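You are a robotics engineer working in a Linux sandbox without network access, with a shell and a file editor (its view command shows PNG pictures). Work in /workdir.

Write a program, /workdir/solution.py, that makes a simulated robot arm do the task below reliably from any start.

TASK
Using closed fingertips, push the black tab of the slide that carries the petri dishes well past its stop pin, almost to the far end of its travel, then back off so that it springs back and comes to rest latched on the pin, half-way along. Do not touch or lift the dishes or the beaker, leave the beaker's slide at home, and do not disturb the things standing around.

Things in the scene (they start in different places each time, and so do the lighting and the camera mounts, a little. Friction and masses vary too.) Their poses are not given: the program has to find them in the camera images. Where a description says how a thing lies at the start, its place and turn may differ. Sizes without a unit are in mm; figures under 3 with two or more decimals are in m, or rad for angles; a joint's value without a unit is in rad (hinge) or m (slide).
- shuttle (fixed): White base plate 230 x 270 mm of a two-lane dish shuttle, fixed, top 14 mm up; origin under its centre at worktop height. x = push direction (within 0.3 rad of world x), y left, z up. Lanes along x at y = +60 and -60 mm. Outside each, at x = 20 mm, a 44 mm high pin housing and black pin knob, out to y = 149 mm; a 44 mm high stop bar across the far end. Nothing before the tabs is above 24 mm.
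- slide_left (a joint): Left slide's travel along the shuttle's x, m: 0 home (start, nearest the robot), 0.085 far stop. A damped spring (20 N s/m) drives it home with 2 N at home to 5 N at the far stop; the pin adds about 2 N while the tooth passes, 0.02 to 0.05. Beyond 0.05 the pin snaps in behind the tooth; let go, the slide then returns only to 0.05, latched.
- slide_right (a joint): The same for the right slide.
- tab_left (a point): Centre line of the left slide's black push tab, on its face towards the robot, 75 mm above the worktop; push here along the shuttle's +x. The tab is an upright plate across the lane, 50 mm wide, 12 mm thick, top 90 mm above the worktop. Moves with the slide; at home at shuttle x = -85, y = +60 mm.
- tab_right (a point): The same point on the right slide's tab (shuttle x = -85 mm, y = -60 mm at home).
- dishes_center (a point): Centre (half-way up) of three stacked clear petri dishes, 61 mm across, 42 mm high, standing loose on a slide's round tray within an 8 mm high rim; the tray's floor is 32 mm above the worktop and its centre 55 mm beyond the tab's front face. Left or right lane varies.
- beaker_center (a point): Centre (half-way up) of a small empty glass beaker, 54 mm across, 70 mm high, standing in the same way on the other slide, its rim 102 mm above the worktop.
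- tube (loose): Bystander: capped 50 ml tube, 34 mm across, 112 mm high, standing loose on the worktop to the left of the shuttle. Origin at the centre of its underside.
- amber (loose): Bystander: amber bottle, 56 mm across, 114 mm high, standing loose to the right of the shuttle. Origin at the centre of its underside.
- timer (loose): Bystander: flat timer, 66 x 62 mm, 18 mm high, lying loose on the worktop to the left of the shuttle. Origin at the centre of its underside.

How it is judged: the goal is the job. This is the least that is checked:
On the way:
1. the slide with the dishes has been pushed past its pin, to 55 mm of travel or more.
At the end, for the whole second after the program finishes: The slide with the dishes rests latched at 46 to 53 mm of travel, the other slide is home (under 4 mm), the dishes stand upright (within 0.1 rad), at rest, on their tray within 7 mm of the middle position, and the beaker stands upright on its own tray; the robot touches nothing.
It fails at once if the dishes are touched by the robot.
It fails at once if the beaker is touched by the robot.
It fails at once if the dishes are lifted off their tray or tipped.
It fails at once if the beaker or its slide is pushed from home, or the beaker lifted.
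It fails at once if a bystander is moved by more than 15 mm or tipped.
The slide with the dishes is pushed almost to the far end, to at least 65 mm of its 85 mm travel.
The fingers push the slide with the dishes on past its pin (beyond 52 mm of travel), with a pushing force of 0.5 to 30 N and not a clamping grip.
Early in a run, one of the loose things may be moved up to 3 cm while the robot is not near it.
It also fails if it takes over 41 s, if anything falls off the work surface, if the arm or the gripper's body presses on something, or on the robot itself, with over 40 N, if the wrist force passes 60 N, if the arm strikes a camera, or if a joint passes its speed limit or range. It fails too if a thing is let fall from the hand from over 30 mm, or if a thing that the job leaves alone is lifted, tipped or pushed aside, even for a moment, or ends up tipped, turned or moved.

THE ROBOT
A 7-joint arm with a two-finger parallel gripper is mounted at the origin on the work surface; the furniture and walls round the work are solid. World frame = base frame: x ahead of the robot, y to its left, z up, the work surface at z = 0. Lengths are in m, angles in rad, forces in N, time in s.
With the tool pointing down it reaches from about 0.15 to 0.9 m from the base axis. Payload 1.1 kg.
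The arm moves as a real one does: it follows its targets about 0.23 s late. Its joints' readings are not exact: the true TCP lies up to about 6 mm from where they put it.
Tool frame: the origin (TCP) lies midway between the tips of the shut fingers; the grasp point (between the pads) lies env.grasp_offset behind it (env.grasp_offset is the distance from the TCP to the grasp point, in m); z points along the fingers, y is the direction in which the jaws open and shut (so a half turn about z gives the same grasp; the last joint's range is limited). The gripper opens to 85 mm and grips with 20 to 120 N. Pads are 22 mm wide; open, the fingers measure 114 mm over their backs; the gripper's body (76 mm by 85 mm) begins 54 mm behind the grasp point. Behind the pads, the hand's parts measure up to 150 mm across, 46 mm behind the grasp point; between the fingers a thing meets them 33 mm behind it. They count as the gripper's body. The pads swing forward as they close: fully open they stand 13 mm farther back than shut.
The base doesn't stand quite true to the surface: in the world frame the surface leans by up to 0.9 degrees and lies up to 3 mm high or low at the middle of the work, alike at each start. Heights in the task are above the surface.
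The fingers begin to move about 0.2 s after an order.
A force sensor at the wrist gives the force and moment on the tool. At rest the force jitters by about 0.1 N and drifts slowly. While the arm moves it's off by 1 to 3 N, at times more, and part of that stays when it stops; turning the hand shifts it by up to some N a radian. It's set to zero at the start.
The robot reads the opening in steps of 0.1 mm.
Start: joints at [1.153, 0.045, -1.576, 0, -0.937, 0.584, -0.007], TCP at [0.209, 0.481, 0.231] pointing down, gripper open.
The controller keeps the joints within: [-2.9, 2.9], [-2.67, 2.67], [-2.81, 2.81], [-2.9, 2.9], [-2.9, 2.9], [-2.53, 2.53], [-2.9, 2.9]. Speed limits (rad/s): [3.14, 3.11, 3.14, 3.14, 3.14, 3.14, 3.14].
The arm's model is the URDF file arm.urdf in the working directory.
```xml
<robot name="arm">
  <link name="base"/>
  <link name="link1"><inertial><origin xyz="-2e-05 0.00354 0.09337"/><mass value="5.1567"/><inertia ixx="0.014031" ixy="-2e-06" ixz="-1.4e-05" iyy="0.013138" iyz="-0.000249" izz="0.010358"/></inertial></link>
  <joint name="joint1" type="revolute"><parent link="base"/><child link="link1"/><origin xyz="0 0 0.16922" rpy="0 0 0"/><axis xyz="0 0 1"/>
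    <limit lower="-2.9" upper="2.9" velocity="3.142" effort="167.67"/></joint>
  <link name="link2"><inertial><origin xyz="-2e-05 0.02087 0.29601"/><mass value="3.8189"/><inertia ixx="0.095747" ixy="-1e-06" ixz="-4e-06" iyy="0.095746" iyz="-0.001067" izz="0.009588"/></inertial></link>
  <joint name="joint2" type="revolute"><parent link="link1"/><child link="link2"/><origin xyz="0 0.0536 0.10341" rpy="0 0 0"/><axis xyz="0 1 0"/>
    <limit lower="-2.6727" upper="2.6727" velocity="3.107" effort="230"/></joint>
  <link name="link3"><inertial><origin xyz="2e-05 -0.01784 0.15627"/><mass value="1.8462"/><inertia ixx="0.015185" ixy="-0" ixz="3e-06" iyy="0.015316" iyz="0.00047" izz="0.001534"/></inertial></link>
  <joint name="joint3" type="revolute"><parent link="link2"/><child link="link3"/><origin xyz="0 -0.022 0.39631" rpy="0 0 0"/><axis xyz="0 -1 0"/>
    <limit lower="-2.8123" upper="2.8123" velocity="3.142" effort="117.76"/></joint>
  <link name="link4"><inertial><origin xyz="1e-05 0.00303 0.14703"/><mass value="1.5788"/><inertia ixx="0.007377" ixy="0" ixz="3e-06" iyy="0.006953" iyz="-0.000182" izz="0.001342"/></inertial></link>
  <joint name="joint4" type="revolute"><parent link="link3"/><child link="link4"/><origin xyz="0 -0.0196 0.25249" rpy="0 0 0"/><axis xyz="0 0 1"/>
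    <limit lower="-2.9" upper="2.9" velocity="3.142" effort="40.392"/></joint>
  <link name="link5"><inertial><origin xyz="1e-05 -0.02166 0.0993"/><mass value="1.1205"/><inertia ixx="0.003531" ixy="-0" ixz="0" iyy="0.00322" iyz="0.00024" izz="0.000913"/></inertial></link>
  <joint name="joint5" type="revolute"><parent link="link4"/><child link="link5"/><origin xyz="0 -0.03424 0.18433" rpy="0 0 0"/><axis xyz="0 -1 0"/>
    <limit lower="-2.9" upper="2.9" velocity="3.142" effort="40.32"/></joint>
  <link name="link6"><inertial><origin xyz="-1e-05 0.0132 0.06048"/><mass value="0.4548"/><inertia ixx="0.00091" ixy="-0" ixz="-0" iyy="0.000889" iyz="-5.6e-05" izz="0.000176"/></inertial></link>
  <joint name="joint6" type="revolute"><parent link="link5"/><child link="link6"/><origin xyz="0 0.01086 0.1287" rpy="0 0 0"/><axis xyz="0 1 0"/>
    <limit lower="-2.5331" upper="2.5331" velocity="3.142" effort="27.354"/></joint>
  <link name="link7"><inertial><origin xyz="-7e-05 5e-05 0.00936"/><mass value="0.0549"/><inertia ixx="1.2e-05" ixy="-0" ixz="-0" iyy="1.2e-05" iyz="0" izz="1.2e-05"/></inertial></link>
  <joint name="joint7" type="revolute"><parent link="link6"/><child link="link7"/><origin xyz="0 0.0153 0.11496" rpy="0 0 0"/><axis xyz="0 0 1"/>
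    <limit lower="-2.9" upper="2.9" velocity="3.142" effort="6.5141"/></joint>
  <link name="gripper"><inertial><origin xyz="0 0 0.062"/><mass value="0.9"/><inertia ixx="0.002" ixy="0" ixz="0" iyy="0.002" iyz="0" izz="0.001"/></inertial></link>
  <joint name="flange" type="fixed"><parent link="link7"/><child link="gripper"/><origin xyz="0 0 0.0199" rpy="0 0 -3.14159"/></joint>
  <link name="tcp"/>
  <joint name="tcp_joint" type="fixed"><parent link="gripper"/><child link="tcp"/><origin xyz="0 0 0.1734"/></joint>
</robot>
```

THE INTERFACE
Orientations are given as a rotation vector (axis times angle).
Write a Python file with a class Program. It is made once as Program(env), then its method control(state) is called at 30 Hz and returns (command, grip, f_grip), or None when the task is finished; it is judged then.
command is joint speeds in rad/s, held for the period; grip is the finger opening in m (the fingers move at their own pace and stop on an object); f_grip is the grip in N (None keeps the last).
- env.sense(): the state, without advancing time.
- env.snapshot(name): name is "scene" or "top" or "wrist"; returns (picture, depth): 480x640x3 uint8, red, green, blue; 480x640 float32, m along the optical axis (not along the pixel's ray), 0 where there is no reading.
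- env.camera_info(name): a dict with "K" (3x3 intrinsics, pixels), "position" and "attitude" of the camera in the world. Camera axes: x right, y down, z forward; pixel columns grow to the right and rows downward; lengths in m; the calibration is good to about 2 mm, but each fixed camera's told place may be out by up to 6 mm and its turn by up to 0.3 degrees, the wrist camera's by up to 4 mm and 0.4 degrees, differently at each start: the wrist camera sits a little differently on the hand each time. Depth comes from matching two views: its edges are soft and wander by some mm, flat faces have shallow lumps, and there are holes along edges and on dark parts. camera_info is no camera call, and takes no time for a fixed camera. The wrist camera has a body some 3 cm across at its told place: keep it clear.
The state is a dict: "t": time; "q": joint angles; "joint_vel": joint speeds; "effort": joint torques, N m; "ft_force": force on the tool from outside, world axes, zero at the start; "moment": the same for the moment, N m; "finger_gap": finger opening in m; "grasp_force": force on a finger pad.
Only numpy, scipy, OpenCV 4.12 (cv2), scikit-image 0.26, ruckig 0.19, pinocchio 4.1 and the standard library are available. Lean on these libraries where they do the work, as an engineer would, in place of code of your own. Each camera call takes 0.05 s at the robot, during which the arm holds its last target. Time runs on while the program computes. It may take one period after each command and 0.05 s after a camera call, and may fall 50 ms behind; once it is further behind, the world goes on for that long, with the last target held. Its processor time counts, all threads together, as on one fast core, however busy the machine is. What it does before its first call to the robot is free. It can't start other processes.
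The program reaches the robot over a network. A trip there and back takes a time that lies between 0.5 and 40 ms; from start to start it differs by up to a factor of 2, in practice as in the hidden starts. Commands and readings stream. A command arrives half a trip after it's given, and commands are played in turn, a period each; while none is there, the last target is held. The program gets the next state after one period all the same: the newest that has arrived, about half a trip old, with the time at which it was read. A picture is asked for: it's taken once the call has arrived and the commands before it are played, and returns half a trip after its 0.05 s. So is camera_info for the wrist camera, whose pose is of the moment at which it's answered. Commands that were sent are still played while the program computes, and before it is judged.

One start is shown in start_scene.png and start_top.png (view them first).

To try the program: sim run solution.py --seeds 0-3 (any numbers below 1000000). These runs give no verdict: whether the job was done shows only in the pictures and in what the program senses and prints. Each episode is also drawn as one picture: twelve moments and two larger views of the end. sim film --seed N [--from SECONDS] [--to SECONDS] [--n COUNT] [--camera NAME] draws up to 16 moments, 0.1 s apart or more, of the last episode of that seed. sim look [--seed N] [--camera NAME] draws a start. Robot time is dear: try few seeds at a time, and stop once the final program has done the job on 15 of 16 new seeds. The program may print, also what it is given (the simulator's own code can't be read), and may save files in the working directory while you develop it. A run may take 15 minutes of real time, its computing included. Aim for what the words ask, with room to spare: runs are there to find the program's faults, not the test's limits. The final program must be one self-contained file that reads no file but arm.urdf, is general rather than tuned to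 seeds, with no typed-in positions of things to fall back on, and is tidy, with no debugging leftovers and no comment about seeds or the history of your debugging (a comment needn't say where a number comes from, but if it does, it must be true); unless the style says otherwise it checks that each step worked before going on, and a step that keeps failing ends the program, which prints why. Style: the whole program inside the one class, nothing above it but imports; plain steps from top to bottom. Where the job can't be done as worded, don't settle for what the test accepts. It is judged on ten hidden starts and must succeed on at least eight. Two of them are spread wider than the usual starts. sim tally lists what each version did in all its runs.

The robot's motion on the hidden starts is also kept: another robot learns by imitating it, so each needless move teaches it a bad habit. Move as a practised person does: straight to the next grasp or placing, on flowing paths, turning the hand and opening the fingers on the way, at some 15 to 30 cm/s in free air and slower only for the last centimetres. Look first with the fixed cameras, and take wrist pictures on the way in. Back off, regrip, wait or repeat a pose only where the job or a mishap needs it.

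View /workdir/start_scene.png

View /workdir/start_top.png

```bash
cd /workdir; ls -la; sim --help; sim run --help; sim look --help; sim film --help; nproc; python -V
```

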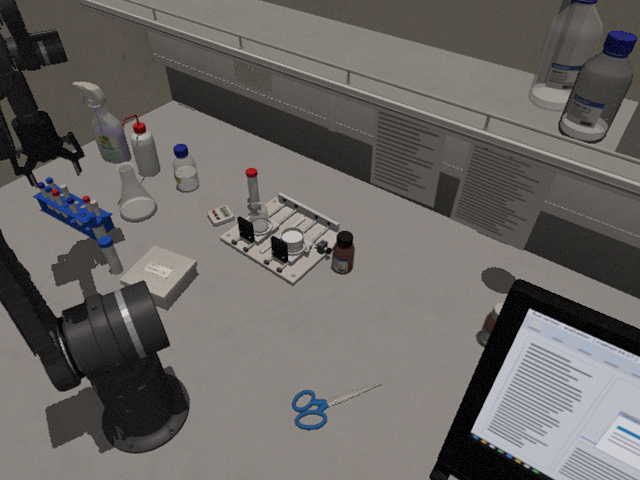

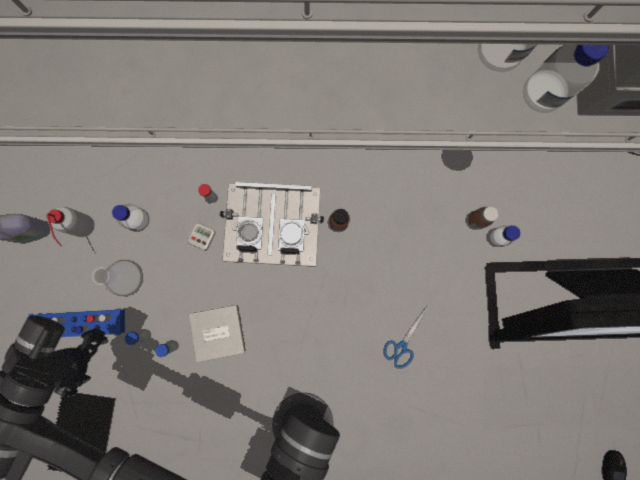

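```text
total 960
drwxr-xr-x  3 agent agent   4096 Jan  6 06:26 .
drwxr-xr-x 23 root  root    4096 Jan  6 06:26 ..
-rw-r--r--  1 agent agent   3468 Jan  1  1970 arm.urdf
drwxr-xr-x  2 agent agent   4096 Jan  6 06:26 pics
-rw-r--r--  1 agent agent 539189 Jan  1  1970 start_scene.png
-rw-r--r--  1 agent agent 424417 Jan  1  1970 start_top.png
usage: sim [-h] {run,look,film,tally} ...

positional arguments:
  {run,look,film,tally}

options:
  -h, --help            show this help message and exit
usage: sim run [-h] [--seeds SEEDS] [--film] program

positional arguments:
  program

options:
  -h, --help     show this help message and exit
  --seeds SEEDS
  --film
usage: sim look [-h] [--seed SEED] [--camera CAMERA]

options:
  -h, --help       show this help message and exit
  --seed SEED
  --camera CAMERA
usage: sim film [-h] [--seed SEED] [--from START] [--to STOP] [--n N]
                [--camera CAMERA]

options:
  -h, --help       show this help message and exit
  --seed SEED
  --from START
  --to STOP
  --n N
  --camera CAMERA
4
Python 3.13.15
```

```bash
cd /workdir; mkdir -p data; cat > probe.py <<'E'
import numpy as np, pickle, time, os
class Program:
    def __init__(s, env):
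        s.env=env
        d={}
        d['state']=env.sense()
        for n in ('top','scene','wrist'):
            d[n]=env.snapshot(n); d[n+'_info']=env.camera_info(n)
        d['go']=env.grasp_offset
        d['state2']=env.sense()
        k=len(os.listdir('data'))
        pickle.dump(d,open(f'data/p{time.time_ns()}.pkl','wb'))
        print(d['state'],d['state2']['t'],d['go'],[d[n+'_info'] for n in ('top','scene','wrist')])
    def control(s,st): return None
E
sim run probe.py --seeds 0-7; ls data pics
```

```text
seed 0: ran (1.45 s)
  peaks (forces smoothed over 0.04 s; joint_speed as a share of its limit): {'wrist_N': 0.02, 'joint_speed': 0.0}
  printed:
    {'t': 0.0, 'q': array([ 1.15349607e+00,  4.51898871e-02, -1.57653385e+00,  7.63872548e-05,
           -9.36939997e-01,  5.84393699e-01, -7.49422842e-03]), 'joint_vel': array([-1.27617911e-03, -4.97571317e-04, -1.24076039e-03,  1.51494873e-04,
            8.42619412e-04,  2.00610029e-03,  5.72543439e-05]), 'effort': array([-6.90069672e-03, -2.88998089e+01,  2.14468523e+01, -6.76284054e-01,
            1.56407421e+00, -6.81227916e-03,  3.39110307e-02]), 'ft_force': array([0., 0., 0.]), 'moment': array([-0.00374321, -0.00242125, -0.00563038]), 'grasp_force': 0.0, 'finger_gap': 0.08541} 0.15 0.0187 [{'K': array([[475.47573578,   0.        , 313.71502543],
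           [  0.        , 475.47573578, 237.35773605],
           [  0.        ,   0.        ,   1.        ]]), 'position': array([ 0.39122232, -0.00353272,  1.37868482]), 'attitude': array([-2.17005786,  2.16289243, -0.13809085])}, {'K': array([[489.00667231,   0.        , 319.84091863],
           [  0.        , 489.00667231, 238.23470111],
           [  0.        ,   0.        ,   1.        ]]), 'position': array([-0.19836286, -0.57422133,  0.93703227]), 'attitude': array([-2.11732768,  1.10453901, -0.44264326])}, {'K': array([[409.55526933,   0.        , 325.48198995],
           [  0.        , 409.55526933, 238.26326546],
           [  0.        ,   0.        ,   1.        ]]), 'position': array([0.24123516, 0.54479988, 0.37329893]), 'attitude': array([ 2.80203036, -0.58278305, -0.08522377])}]
seed 1: ran (1.45 s)
  peaks (forces smoothed over 0.04 s; joint_speed as a share of its limit): {'wrist_N': 0.02, 'joint_speed': 0.0}
  printed:
    {'t': 0.0, 'q': array([ 1.15349979e+00,  4.51932915e-02, -1.57653903e+00,  7.26896971e-05,
           -9.36938948e-01,  5.84403524e-01, -7.50157075e-03]), 'joint_vel': array([-1.10619898e-03, -6.58826665e-05,  9.76960448e-04,  1.15708894e-03,
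            9.88531494e-04,  1.12377075e-03,  3.90276386e-04]), 'effort': array([-1.95526432e-03, -2.88630102e+01,  2.14645428e+01, -6.32479301e-01,
            1.59685403e+00,  7.32100502e-03,  3.33348618e-02]), 'ft_force': array([0., 0., 0.]), 'moment': array([ 0.00555612, -0.01271214,  0.00376102]), 'grasp_force': 0.0, 'finger_gap': 0.08541} 0.15 0.0187 [{'K': array([[475.47573578,   0.        , 313.71502543],
           [  0.        , 475.47573578, 237.35773605],
           [  0.        ,   0.        ,   1.        ]]), 'position': array([ 0.39099212, -0.01426396,  1.37429958]), 'attitude': array([-2.16096931,  2.201505  , -0.11663205])}, {'K': array([[489.00667231,   0.        , 319.84091863],
           [  0.        , 489.00667231, 238.23470111],
           [  0.        ,   0.        ,   1.        ]]), 'position': array([-0.18218803, -0.5558129 ,  0.93950935]), 'attitude': array([-2.12523202,  1.0771114 , -0.46384212])}, {'K': array([[409.55526933,   0.        , 325.48198995],
           [  0.        , 409.55526933, 238.26326546],
           [  0.        ,   0.        ,   1.        ]]), 'position': array([0.24123593, 0.54479943, 0.37329848]), 'attitude': array([ 2.80203036, -0.58278305, -0.08522377])}]
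seed 2: ran (1.45 s)
  peaks (forces smoothed over 0.04 s; joint_speed as a share of its limit): {'wrist_N': 0.02, 'joint_speed': 0.0}
  printed:
    {'t': 0.0, 'q': array([ 1.15350479e+00,  4.51934186e-02, -1.57653664e+00,  7.60408508e-05,
           -9.36942989e-01,  5.84406505e-01, -7.49909514e-03]), 'joint_vel': array([ 6.10832793e-04,  3.97902055e-04,  4.18528399e-04, -6.95933411e-04,
            8.45036597e-04,  5.30659079e-04,  3.09592853e-05]), 'effort': array([-7.56455960e-03, -2.88967872e+01,  2.14095442e+01, -6.76685441e-01,
            1.57415561e+00, -4.31480284e-03, -5.89259619e-03]), 'ft_force': array([0., 0., 0.]), 'moment': array([ 0.00139929,  0.00730018, -0.00397595]), 'grasp_force': 0.0, 'finger_gap': 0.08541} 0.15 0.0187 [{'K': array([[475.47573578,   0.        , 313.71502543],
           [  0.        , 475.47573578, 237.35773605],
           [  0.        ,   0.        ,   1.        ]]), 'position': array([ 0.37730593, -0.02152349,  1.40325616]), 'attitude': array([-2.13361413,  2.19666945, -0.12758777])}, {'K': array([[489.00667231,   0.        , 319.84091863],
           [  0.        , 489.00667231, 238.23470111],
           [  0.        ,   0.        ,   1.        ]]), 'position': array([-0.20301537, -0.57444249,  0.94563357]), 'attitude': array([-2.13740566,  1.07523387, -0.46320591])}, {'K': array([[409.55526933,   0.        , 325.48198995],
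           [  0.        , 409.55526933, 238.26326546],
           [  0.        ,   0.        ,   1.        ]]), 'position': array([0.2412367 , 0.54480019, 0.37329763]), 'attitude': array([ 2.80203036, -0.58278305, -0.08522377])}]
seed 3: ran (1.45 s)
  peaks (forces smoothed over 0.04 s; joint_speed as a share of its limit): {'wrist_N': 0.02, 'joint_speed': 0.0}
  printed:
    {'t': 0.0, 'q': array([ 1.15350119e+00,  4.51927502e-02, -1.57654035e+00,  7.56187035e-05,
           -9.36933948e-01,  5.84401567e-01, -7.49792380e-03]), 'joint_vel': array([ 4.07449073e-06,  6.27316109e-04, -5.07471254e-04, -4.25289409e-04,
            2.81875336e-04, -4.65827535e-04, -1.20627000e-04]), 'effort': array([ 2.97957266e-02, -2.88810729e+01,  2.14287564e+01, -7.10291968e-01,
            1.57319891e+00,  1.70440940e-02,  4.10149107e-02]), 'ft_force': array([0., 0., 0.]), 'moment': array([-0.00369784, -0.00514066, -0.00786097]), 'grasp_force': 0.0, 'finger_gap': 0.08541} 0.15 0.0187 [{'K': array([[475.47573578,   0.        , 313.71502543],
           [  0.        , 475.47573578, 237.35773605],
           [  0.        ,   0.        ,   1.        ]]), 'position': array([ 0.39254886, -0.02199629,  1.3981551 ]), 'attitude': array([-2.15989287,  2.18639873, -0.11456463])}, {'K': array([[489.00667231,   0.        , 319.84091863],
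           [  0.        , 489.00667231, 238.23470111],
           [  0.        ,   0.        ,   1.        ]]), 'position': array([-0.1934563 , -0.56272783,  0.94977653]), 'attitude': array([-2.15609662,  1.02683183, -0.46989512])}, {'K': array([[409.55526933,   0.        , 325.48198995],
           [  0.        , 409.55526933, 238.26326546],
           [  0.        ,   0.        ,   1.        ]]), 'position': array([0.2412355 , 0.54479983, 0.37329868]), 'attitude': array([ 2.80203036, -0.58278305, -0.08522377])}]
seed 4: ran (1.45 s)
  peaks (forces smoothed over 0.04 s; joint_speed as a share of its limit): {'wrist_N': 0.02, 'joint_speed': 0.0}
  printed:
    {'t': 0.0, 'q': array([ 1.15350066e+00,  4.51934479e-02, -1.57653769e+00,  7.85972713e-05,
           -9.36938173e-01,  5.84401314e-01, -7.50598486e-03]), 'joint_vel': array([-4.49859189e-04, -5.32350114e-04, -8.11726510e-04,  4.25639475e-04,
            7.27692298e-04,  8.59243647e-06, -1.23640861e-04]), 'effort': array([ 5.64129783e-03, -2.89265686e+01,  2.14153090e+01, -6.69936987e-01,
            1.55645872e+00,  4.41299548e-02, -1.48070799e-02]), 'ft_force': array([0., 0., 0.]), 'moment': array([ 0.01460109, -0.01048711,  0.0156799 ]), 'grasp_force': 0.0, 'finger_gap': 0.08541} 0.15 0.0187 [{'K': array([[475.47573578,   0.        , 313.71502543],
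           [  0.        , 475.47573578, 237.35773605],
           [  0.        ,   0.        ,   1.        ]]), 'position': array([ 0.39317728, -0.01608836,  1.37091073]), 'attitude': array([-2.13278434,  2.20201978, -0.14621074])}, {'K': array([[489.00667231,   0.        , 319.84091863],
           [  0.        , 489.00667231, 238.23470111],
           [  0.        ,   0.        ,   1.        ]]), 'position': array([-0.18695161, -0.55181356,  0.96113546]), 'attitude': array([-2.14997196,  1.09126129, -0.4609494 ])}, {'K': array([[409.55526933,   0.        , 325.48198995],
           [  0.        , 409.55526933, 238.26326546],
           [  0.        ,   0.        ,   1.        ]]), 'position': array([0.24123606, 0.54479907, 0.37329849]), 'attitude': array([ 2.80203036, -0.58278305, -0.08522377])}]
seed 5: ran (1.45 s)
  peaks (forces smoothed over 0.04 s; joint_speed as a share of its limit): {'wrist_N': 0.02, 'joint_speed': 0.0}
  printed:
    {'t': 0.0, 'q': array([ 1.15350147e+00,  4.51895090e-02, -1.57653865e+00,  6.99538825e-05,
           -9.36937467e-01,  5.84396646e-01, -7.50710995e-03]), 'joint_vel': array([-6.83918186e-04, -1.04655016e-03,  7.53988469e-05,  1.33374389e-04,
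            7.94247828e-04, -1.22461904e-03, -7.97586815e-04]), 'effort': array([ 2.09899491e-02, -2.89355064e+01,  2.14490356e+01, -7.27230199e-01,
            1.54981830e+00, -1.34537037e-02,  4.89280294e-02]), 'ft_force': array([0., 0., 0.]), 'moment': array([-0.00123396,  0.00330292,  0.00529462]), 'grasp_force': 0.0, 'finger_gap': 0.08541} 0.15 0.0187 [{'K': array([[475.47573578,   0.        , 313.71502543],
           [  0.        , 475.47573578, 237.35773605],
           [  0.        ,   0.        ,   1.        ]]), 'position': array([ 0.3676399, -0.0156286,  1.400953 ]), 'attitude': array([-2.14199619,  2.18331488, -0.14764715])}, {'K': array([[489.00667231,   0.        , 319.84091863],
           [  0.        , 489.00667231, 238.23470111],
           [  0.        ,   0.        ,   1.        ]]), 'position': array([-0.19145847, -0.54655114,  0.93803565]), 'attitude': array([-2.1014654 ,  1.09415484, -0.47265269])}, {'K': array([[409.55526933,   0.        , 325.48198995],
           [  0.        , 409.55526933, 238.26326546],
           [  0.        ,   0.        ,   1.        ]]), 'position': array([0.24123618, 0.54480047, 0.37329795]), 'attitude': array([ 2.80203036, -0.58278305, -0.08522377])}]
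seed 6: ran (1.45 s)
  peaks (forces smoothed over 0.04 s; joint_speed as a share of its limit): {'wrist_N': 0.02, 'joint_speed': 0.0}
  printed:
    {'t': 0.0, 'q': array([ 1.15349574e+00,  4.51888989e-02, -1.57653879e+00,  7.40250729e-05,
           -9.36944224e-01,  5.84405863e-01, -7.50068279e-03]), 'joint_vel': array([-3.71463270e-05, -6.23347986e-04, -6.49015778e-04,  5.11619503e-04,
            5.18462158e-04, -6.24252714e-05, -1.35595593e-05]), 'effort': array([ 3.68483933e-02, -2.88649171e+01,  2.14484228e+01, -6.69682712e-01,
            1.53355789e+00,  1.45477274e-02,  7.64271747e-03]), 'ft_force': array([0., 0., 0.]), 'moment': array([0.00642366, 0.00233764, 0.00297934]), 'grasp_force': 0.0, 'finger_gap': 0.08541} 0.15 0.0187 [{'K': array([[475.47573578,   0.        , 313.71502543],
           [  0.        , 475.47573578, 237.35773605],
           [  0.        ,   0.        ,   1.        ]]), 'position': array([ 0.37542137, -0.03434329,  1.40201146]), 'attitude': array([-2.19365594,  2.1412336 , -0.12535082])}, {'K': array([[489.00667231,   0.        , 319.84091863],
           [  0.        , 489.00667231, 238.23470111],
           [  0.        ,   0.        ,   1.        ]]), 'position': array([-0.18060007, -0.54611758,  0.96209927]), 'attitude': array([-2.12325891,  1.10254978, -0.45393324])}, {'K': array([[409.55526933,   0.        , 325.48198995],
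           [  0.        , 409.55526933, 238.26326546],
           [  0.        ,   0.        ,   1.        ]]), 'position': array([0.24123576, 0.54479945, 0.3732986 ]), 'attitude': array([ 2.80203036, -0.58278305, -0.08522377])}]
seed 7: ran (1.45 s)
  peaks (forces smoothed over 0.04 s; joint_speed as a share of its limit): {'wrist_N': 0.02, 'joint_speed': 0.0}
  printed:
    {'t': 0.0, 'q': array([ 1.15349710e+00,  4.51935745e-02, -1.57653958e+00,  6.85273541e-05,
           -9.36938143e-01,  5.84397849e-01, -7.50087805e-03]), 'joint_vel': array([-6.11566147e-05,  8.58734255e-05,  6.75832108e-04, -5.14686138e-04,
            7.10220754e-04,  6.96196766e-04, -5.58933799e-04]), 'effort': array([  0.06860661, -28.92230365,  21.38722083,  -0.63562938,
             1.55375307,  -0.04637465,   0.03661566]), 'ft_force': array([0., 0., 0.]), 'moment': array([-0.00784119,  0.00525113,  0.01422564]), 'grasp_force': 0.0, 'finger_gap': 0.08541} 0.15 0.0187 [{'K': array([[475.47573578,   0.        , 313.71502543],
           [  0.        , 475.47573578, 237.35773605],
           [  0.        ,   0.        ,   1.        ]]), 'position': array([ 0.39230728, -0.00536878,  1.37093716]), 'attitude': array([-2.17196154,  2.20249626, -0.14754438])}, {'K': array([[489.00667231,   0.        , 319.84091863],
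           [  0.        , 489.00667231, 238.23470111],
           [  0.        ,   0.        ,   1.        ]]), 'position': array([-0.21229769, -0.56758104,  0.93394516]), 'attitude': array([-2.09013612,  1.10612784, -0.4788749 ])}, {'K': array([[409.55526933,   0.        , 325.48198995],
           [  0.        , 409.55526933, 238.26326546],
           [  0.        ,   0.        ,   1.        ]]), 'position': array([0.24123644, 0.54479836, 0.37329842]), 'attitude': array([ 2.80203036, -0.58278305, -0.08522377])}]
8 run
data:
p1799216817403680859.pkl
p1799216817528492481.pkl
p1799216817886739554.pkl
p1799216818820378319.pkl
p1799216830005504503.pkl
p1799216830925939283.pkl
p1799216831021900638.pkl
p1799216832827753393.pkl

pics:
```

```bash
cd /workdir; ls -R pics . | head -30; cat > viz.py <<'E'
import numpy as np, pickle, glob, cv2
from scipy.spatial.transform import Rotation as R
def cloud(depth,info):
    K=info['K'];v,u=np.mgrid[:480,:640]
    p=np.stack([(u-K[0,2])/K[0,0]*depth,(v-K[1,2])/K[1,1]*depth,depth],-1)
    return p@R.from_rotvec(info['attitude']).as_matrix().T+info['position']
if __name__=='__main__':
  D=[pickle.load(open(f,'rb')) for f in sorted(glob.glob('data/p*.pkl'))]
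  rows=[];full=[]
  for d in D:
    im,dep=d['top'];P=cloud(dep,d['top_info'])
    z=np.clip((P[...,2]+.02)/.14,0,1); c=cv2.applyColorMap((z*255).astype('u1'),cv2.COLORMAP_TURBO); c[dep==0]=0
    s=np.s_[140:320,190:430]
    rows.append(cv2.resize(np.hstack([im[s][...,::-1],c[s]]),None,fx=2,fy=2,interpolation=cv2.INTER_CUBIC))
    full.append(d['scene'][0][...,::-1])
  cv2.imwrite('a.png',np.vstack([np.hstack(rows[i:i+2]) for i in range(0,8,2)]))
  cv2.imwrite('b.png',np.vstack([np.hstack((full+[D[0]['wrist'][0][...,::-1]])[i:i+3]) for i in range(0,9,3)]))
E
python viz.py
```

View /workdir/a.png

View /workdir/b.png

```text
.:
arm.urdf
data
pics
probe.py
start_scene.png
start_top.png

./data:
p1799216817403680859.pkl
p1799216817528492481.pkl
p1799216817886739554.pkl
p1799216818820378319.pkl
p1799216830005504503.pkl
p1799216830925939283.pkl
p1799216831021900638.pkl
p1799216832827753393.pkl

./pics:

pics:
```

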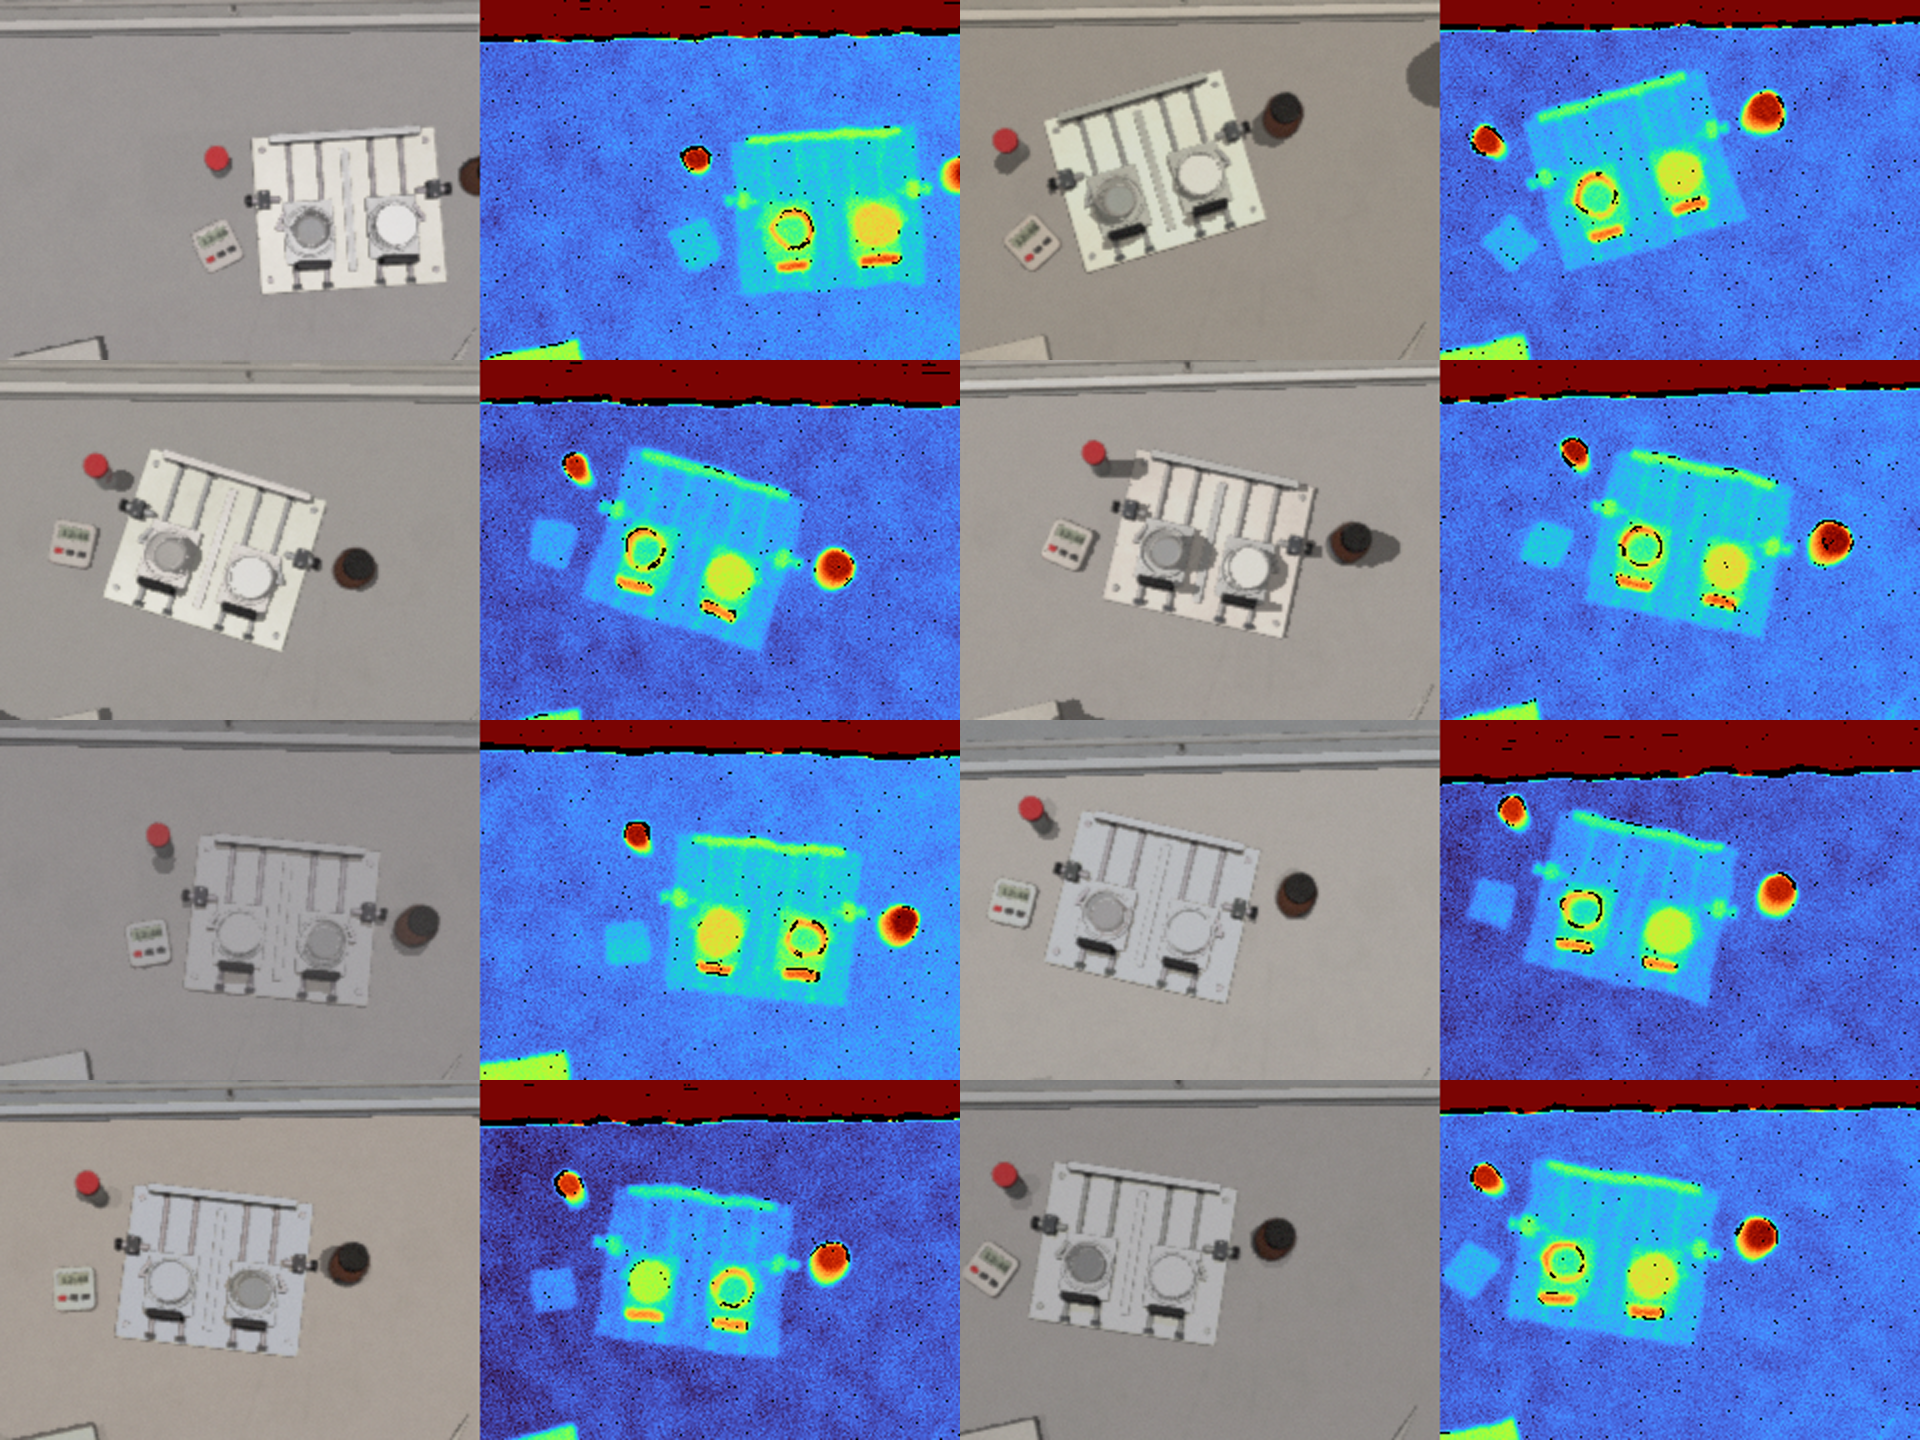

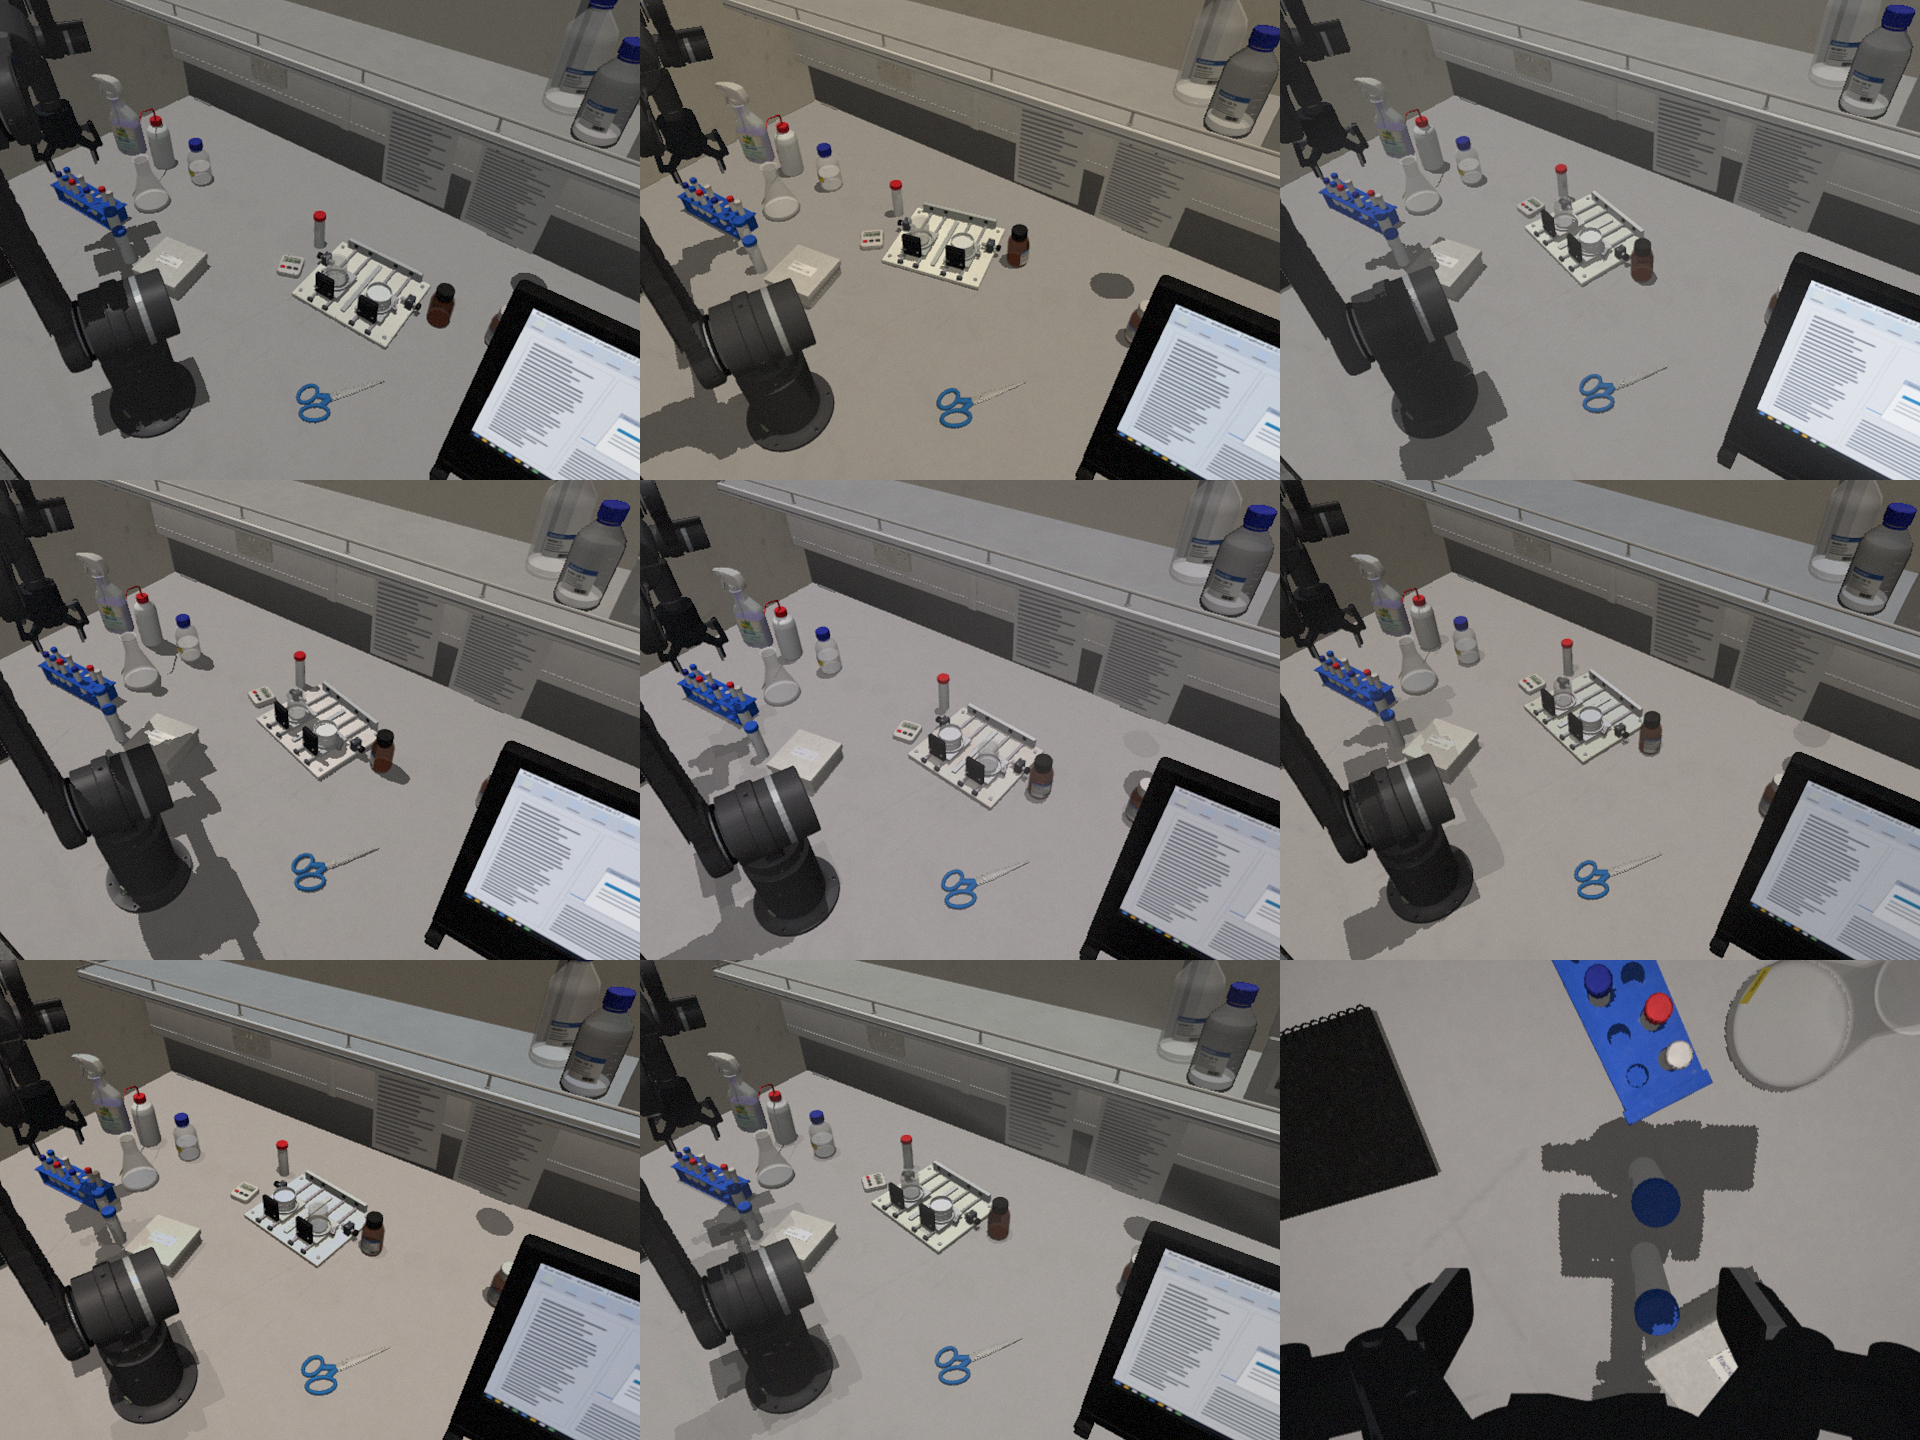

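```bash
cd /workdir; cat > geo.py <<'E'
from viz import *
import pinocchio as pin
np.set_printoptions(precision=4,suppress=True,linewidth=160)
D=[pickle.load(open(f,'rb')) for f in sorted(glob.glob('data/p*.pkl'))]
m=pin.buildModelFromUrdf('arm.urdf');dd=m.createData();fid=m.getFrameId('tcp')
d=D[0];pin.framesForwardKinematics(m,dd,d['state']['q']);T=dd.oMf[fid];print(T)
for M in dd.oMi: print(M.translation)
C=pin.SE3(R.from_rotvec(d['wrist_info']['attitude']).as_matrix(),d['wrist_info']['position']);print(T.inverse()*C)
dep=d['wrist'][1];print(dep[dep>0].min(),(dep[400:]>0).mean())
for d in D:
    P=cloud(d['top'][1],d['top_info']);p=P[(d['top'][1]>0)&(abs(P[...,2])<.02)&(P[...,0]>.2)&(abs(P[...,1])<.5)]
    for i in range(4):
        A=np.c_[p[:,:2]-[.55,0],np.ones(len(p))];c=np.linalg.lstsq(A,p[:,2],rcond=None)[0];r=p[:,2]-A@c;p=p[abs(r)<2.5*r.std()]
    print(c,r.std())
d=D[0]
H=np.zeros((300,400))
for n in('top','scene'):
  P=cloud(d[n][1],d[n+'_info'])[d[n][1]>0]
  i=((1.1-P[:,0])/.004).astype(int);j=((.8-P[:,1])/.004).astype(int);k=(i>=0)&(i<300)&(j>=0)&(j<400)
  np.maximum.at(H,(i[k],j[k]),P[k,2])
  s=P[(P[:,2]>.2)&(abs(P[:,1])<.2)&(P[:,0]>.4)];print('shelf',np.percentile(s[:,0],[.5,5]),np.percentile(s[s[:,0]<.9,2],[1,50,99]))
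c=cv2.applyColorMap((np.clip(H/.3,0,1)*255).astype('u1'),cv2.COLORMAP_TURBO)
cv2.imwrite('a.png',cv2.resize(c,None,fx=3,fy=3,interpolation=0))
E
python geo.py
```

View /workdir/a.png

```text
  R =
    0.398429     0.917199 -0.000667236
    0.917198    -0.398429   -0.0013187
 -0.00147535 -8.65811e-05    -0.999999
  p = 0.208982 0.481137 0.230589

[0. 0. 0.]
[0.     0.     0.1692]
[-0.049   0.0217  0.2726]
[-0.0216  0.0292  0.6685]
[0.0985 0.2518 0.6557]
[0.2044 0.4062 0.6463]
[0.2232 0.4753 0.5388]
[0.2091 0.4814 0.4239]
  R =
-0.000493311    -0.960192    -0.279341
    0.999999 -0.000158828  -0.00122003
   0.0011271    -0.279342     0.960191
  p =  0.0710317 0.00420583  -0.142815

0.05941926 0.88408203125
[-0.0033 -0.013   0.0017] 0.003238644243658726
[-0.0025 -0.0056 -0.0011] 0.0032480029046595333
[-0.0023 -0.0088 -0.0036] 0.003301471633737694
[-0.0003 -0.007   0.0005] 0.0032711189230305317
[-0.0006 -0.0118  0.0029] 0.003242271858099011
[-0.0042 -0.0086 -0.0059] 0.0033271750873666538
[-0.0026 -0.009  -0.0084] 0.003453160215099127
[ 0.0032 -0.0075 -0.0013] 0.0032045737596014486
shelf [0.6585 0.661 ] [0.442  0.8602 0.9047]
shelf [0.6535 0.658 ] [0.2035 0.4459 0.475 ]
```

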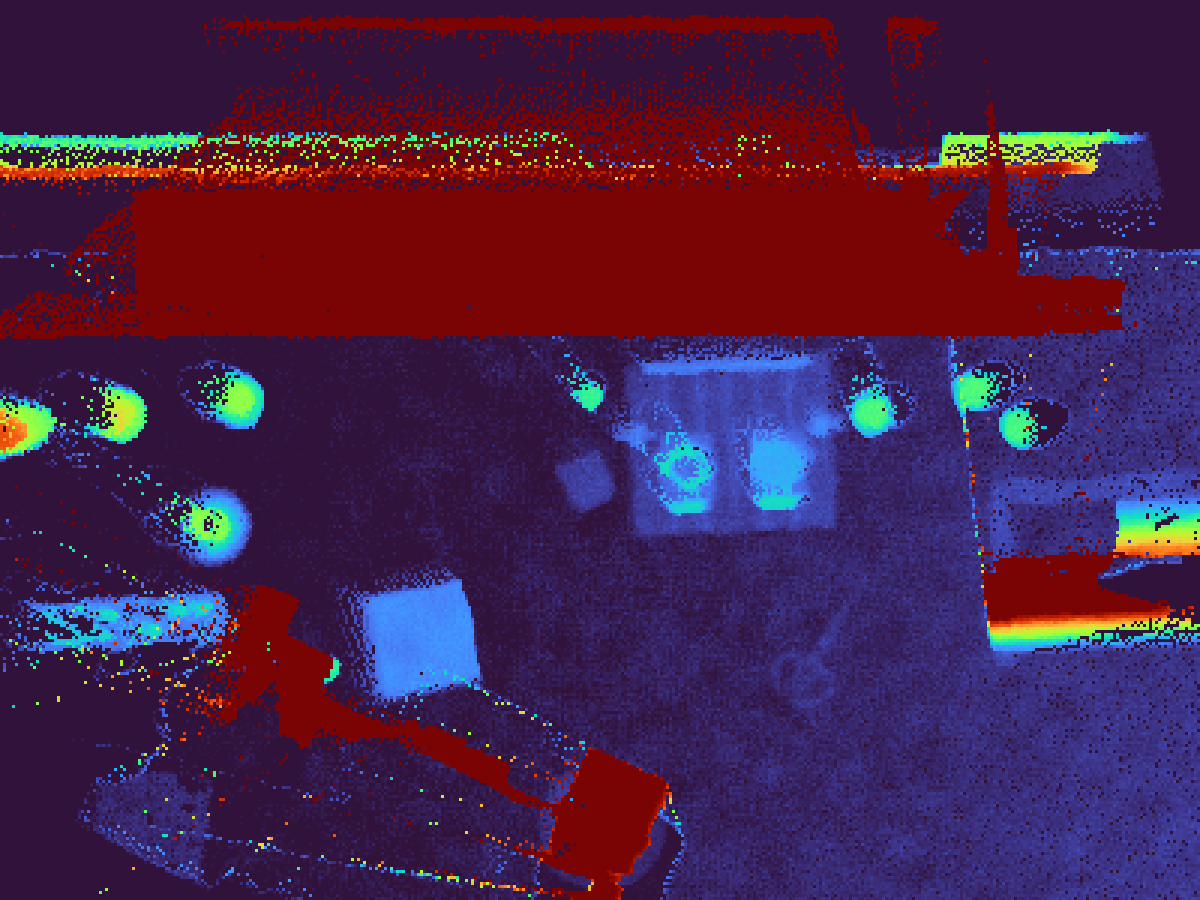

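```bash
cd /workdir; cat > proto.py <<'E'
import cv2, pickle, time
import numpy as np
import pinocchio as pin
from ruckig import InputParameter, Ruckig, Trajectory
from scipy.spatial.transform import Rotation

class Program:
    DT=1/30
    CELL=0.004
    def __init__(self, env):
        cv2.setNumThreads(1)
        self.env=env
        self.model=pin.buildModelFromUrdf('arm.urdf'); self.data=self.model.createData(); self.tcp=self.model.getFrameId('tcp')
        self.yaws=np.arange(-0.45,0.451,0.03)
        self.templates=[self.draw(y) for y in self.yaws]
        self.log=[];self.pics=[]
        self.steps=self.run()
    def control(self,state):
        self.state=state
        c=next(self.steps,None)
        self.log.append((state,self.q.copy()))
        if c is None: pickle.dump((self.log,self.pics,self.info),open(f'data/r{time.time_ns()}.pkl','wb'))
        return c
    def draw(self,yaw):
        u,v=np.mgrid[-90:90,-100:100]*self.CELL/2+self.CELL/4
        x=np.cos(yaw)*u+np.sin(yaw)*v; y=abs(-np.sin(yaw)*u+np.cos(yaw)*v)
        h=np.zeros(x.shape,np.float32)
        h[(abs(x)<.115)&(y<.135)]=.016
        h[(abs(x-.105)<.006)&(y<.11)]=.044
        h[(abs(x-.02)<.011)&(abs(y-.128)<.02)]=.04
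        h[(abs(x+.035)<.045)&(abs(y-.06)<.038)]=.034
        h[np.hypot(x+.03,y-.06)<.03]=.06
        h[(abs(x+.079)<.006)&(abs(y-.06)<.025)]=.09
        return cv2.resize(h,None,fx=.5,fy=.5,interpolation=cv2.INTER_AREA)
    def cloud(self,depth,K,pose,step=1):
        v,u=np.mgrid[:480:step,:640:step]; d=depth[::step,::step]; ok=d>0
        p=np.stack([(u[ok]-K[0,2])/K[0,0],(v[ok]-K[1,2])/K[1,1],np.ones(ok.sum())],1)*d[ok,None]
        return p@pose.rotation.T+pose.translation
    def pose_of(self,info):
        return pin.SE3(Rotation.from_rotvec(info['attitude']).as_matrix(),np.array(info['position']))
    def find(self,depth,info):
        p=self.cloud(depth,info['K'],self.pose_of(info))
        lo=np.array([.15,-.5]);shape=(190,250)
        ij=np.floor((p[:,:2]-lo)/self.CELL).astype(int)
        k=(ij>=0).all(1)&(ij<shape).all(1)&(p[:,2]<.14);p=p[k];ij=ij[k]
        s=p[::10];A=np.c_[s[:,:2],np.ones(len(s))];r=s[:,2]-np.median(s[:,2])
        for tol in(.012,.008,.006):
            k=abs(r)<tol;pl=np.linalg.lstsq(A[k],s[k,2],rcond=None)[0];r=s[:,2]-A@pl
        h=p[:,2]-p[:,:2]@pl[:2]-pl[2]
        idx=np.ravel_multi_index(ij.T,shape)
        S=np.bincount(idx,h,shape[0]*shape[1]).reshape(shape).astype('f4');N=np.bincount(idx,None,shape[0]*shape[1]).reshape(shape).astype('f4')
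        H=cv2.GaussianBlur(S,(0,0),.7)/(cv2.GaussianBlur(N,(0,0),.7)+1e-3)
        H=np.minimum(H,.09)
        sc=np.array([cv2.matchTemplate(H,t,cv2.TM_CCOEFF_NORMED) for t in self.templates])
        a,i,j=np.unravel_index(sc.argmax(),sc.shape)
        xy=lo+(np.array([i,j])+np.array(self.templates[0].shape)/2)*self.CELL
        yaw=self.yaws[a]
        T=pin.SE3(pin.rpy.rpyToMatrix(0,0,yaw),np.r_[xy,xy@pl[:2]+pl[2]])
        l=(p-T.translation)@T.rotation
        mid=[np.median(h[np.hypot(l[:,0]+.03,l[:,1]-y)<.014]) for y in(.06,-.06)]
        return T,sc.max(),mid,H
    def fk(self,q):
        pin.framesForwardKinematics(self.model,self.data,q);return self.data.oMf[self.tcp].copy()
    def servo(self,goal):
        q=self.q.copy()
        for i in range(3):
            T=self.fk(q)
            e=np.r_[goal.translation-T.translation,pin.log3(goal.rotation@T.rotation.T)]
            J=pin.computeFrameJacobian(self.model,self.data,q,self.tcp,pin.LOCAL_WORLD_ALIGNED)
            q+=J.T@np.linalg.solve(J@J.T+1e-5*np.eye(6),e)
        v=(q-self.q)/self.DT;v/=max(1,abs(v).max()/2)
        self.q=self.q+v*self.DT
        return v,0.,20.
    def profile(self,L,vmax,acc,v0=0,v1=0):
        i=InputParameter(1);i.current_position=[0];i.current_velocity=[v0];i.target_position=[L];i.target_velocity=[v1];i.max_velocity=[vmax];i.max_acceleration=[acc];i.max_jerk=[4]
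        t=Trajectory(1);Ruckig(1).calculate(i,t);n=int(np.ceil(t.duration/self.DT))
        return np.array([t.at_time(t.duration*(k+1)/n)[0][0] for k in range(n)])
    def pic(self,tag,scene=False):
        s0=self.state
        im=self.env.snapshot('wrist');s=self.env.sense()
        self.pics.append((tag,im,s0,s,self.env.snapshot('scene') if scene else None))
    def hold(self,n):
        for i in range(n): yield np.zeros(7),0.,20.
    def line(self,p,v):
        T=self.fk(self.q);d=p-T.translation;L=np.linalg.norm(d)
        for s in self.profile(L,v,.4): yield self.servo(pin.SE3(T.rotation,T.translation+d*s/L))
    def run(self):
        env=self.env;self.q=self.state['q'].copy()
        self.info={n:env.camera_info(n) for n in('top','scene','wrist')}
        top=env.snapshot('top');self.info['sc0']=env.snapshot('scene')
        T,sc,mid,H=self.find(top[1],self.info['top']);lane=.06 if mid[0]>mid[1] else -.06
        self.info.update(T=T.homogeneous,lane=lane,topim=top,q0=self.q.copy())
        print(T.translation,pin.rpy.matrixToRpy(T.rotation),sc,mid)
        T0=self.fk(self.q);tilt=np.radians(22)
        Rg=T.rotation@pin.rpy.rpyToMatrix(0,-tilt,0)@np.diag([1.,-1,-1])
        at=lambda x,z:T.act(np.array([x,lane,z]))
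        P0=T0.translation;P3=at(-.085-.01-.045,.075);P2=at(-.085-.01-.045-.06,.125);P1=P0+(P2-P0)*[.5,.5,0]
        u=np.linspace(0,1,200)[:,None];B=(1-u)**3*P0+3*u*(1-u)**2*P1+3*u*u*(1-u)*P2+u**3*P3
        S=np.r_[0,np.cumsum(np.linalg.norm(np.diff(B,axis=0),axis=1))]
        w=pin.log3(Rg@T0.rotation.T);marks=[.08,.04,.015]
        for s in self.profile(S[-1],.28,.5):
            f=min(1,s/(S[-1]-.03));f=f*f*(3-2*f)
            yield self.servo(pin.SE3(pin.exp3(w*f)@T0.rotation,np.array([np.interp(s,S,b) for b in B.T])))
            if marks and S[-1]-s<marks[0]: self.pic(f'm{marks.pop(0)}')
        yield from self.hold(20);self.pic('rest')
        yield from self.line(at(-.095+.068,.070),.06)
        self.pic('end0');yield from self.hold(15);self.pic('end',True)
        yield from self.line(at(-.095+.015,.070),.06)
        yield from self.hold(15);self.pic('back',True)
E
cat > t1.py <<'E'
from viz import *
from proto import *
P=Program(None)
for f in sorted(glob.glob('data/p*.pkl')):
    d=pickle.load(open(f,'rb'));t=time.process_time();T,sc,mid,H=P.find(d['top'][1],d['top_info'])
    print(T.translation.round(3),pin.rpy.matrixToRpy(T.rotation)[2].round(2),sc,np.round(mid,3),time.process_time()-t)
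E
python t1.py
```

```text
[ 0.51  -0.176  0.004] 0.06 0.7437102 [0.034 0.061] 0.366450309
[ 0.558  0.044 -0.001] 0.27 0.7287088 [0.035 0.061] 0.33780935499999987
[ 0.566  0.036 -0.004] -0.27 0.75796133 [0.036 0.062] 0.28494888500000015
[ 0.558 -0.028  0.001] -0.24 0.756598 [0.034 0.063] 0.259505184
[ 0.526 -0.088  0.004] -0.06 0.7430084 [0.061 0.033] 0.2718452609999997
[ 0.574  0.044 -0.007] -0.24 0.7886907 [0.035 0.063] 0.27228590399999986
[ 0.554  0.02  -0.009] -0.12 0.7525791 [0.061 0.038] 0.2714648999999998
[ 0.562  0.056 -0.002] -0.15 0.78407955 [0.035 0.064] 0.2892269490000001
```

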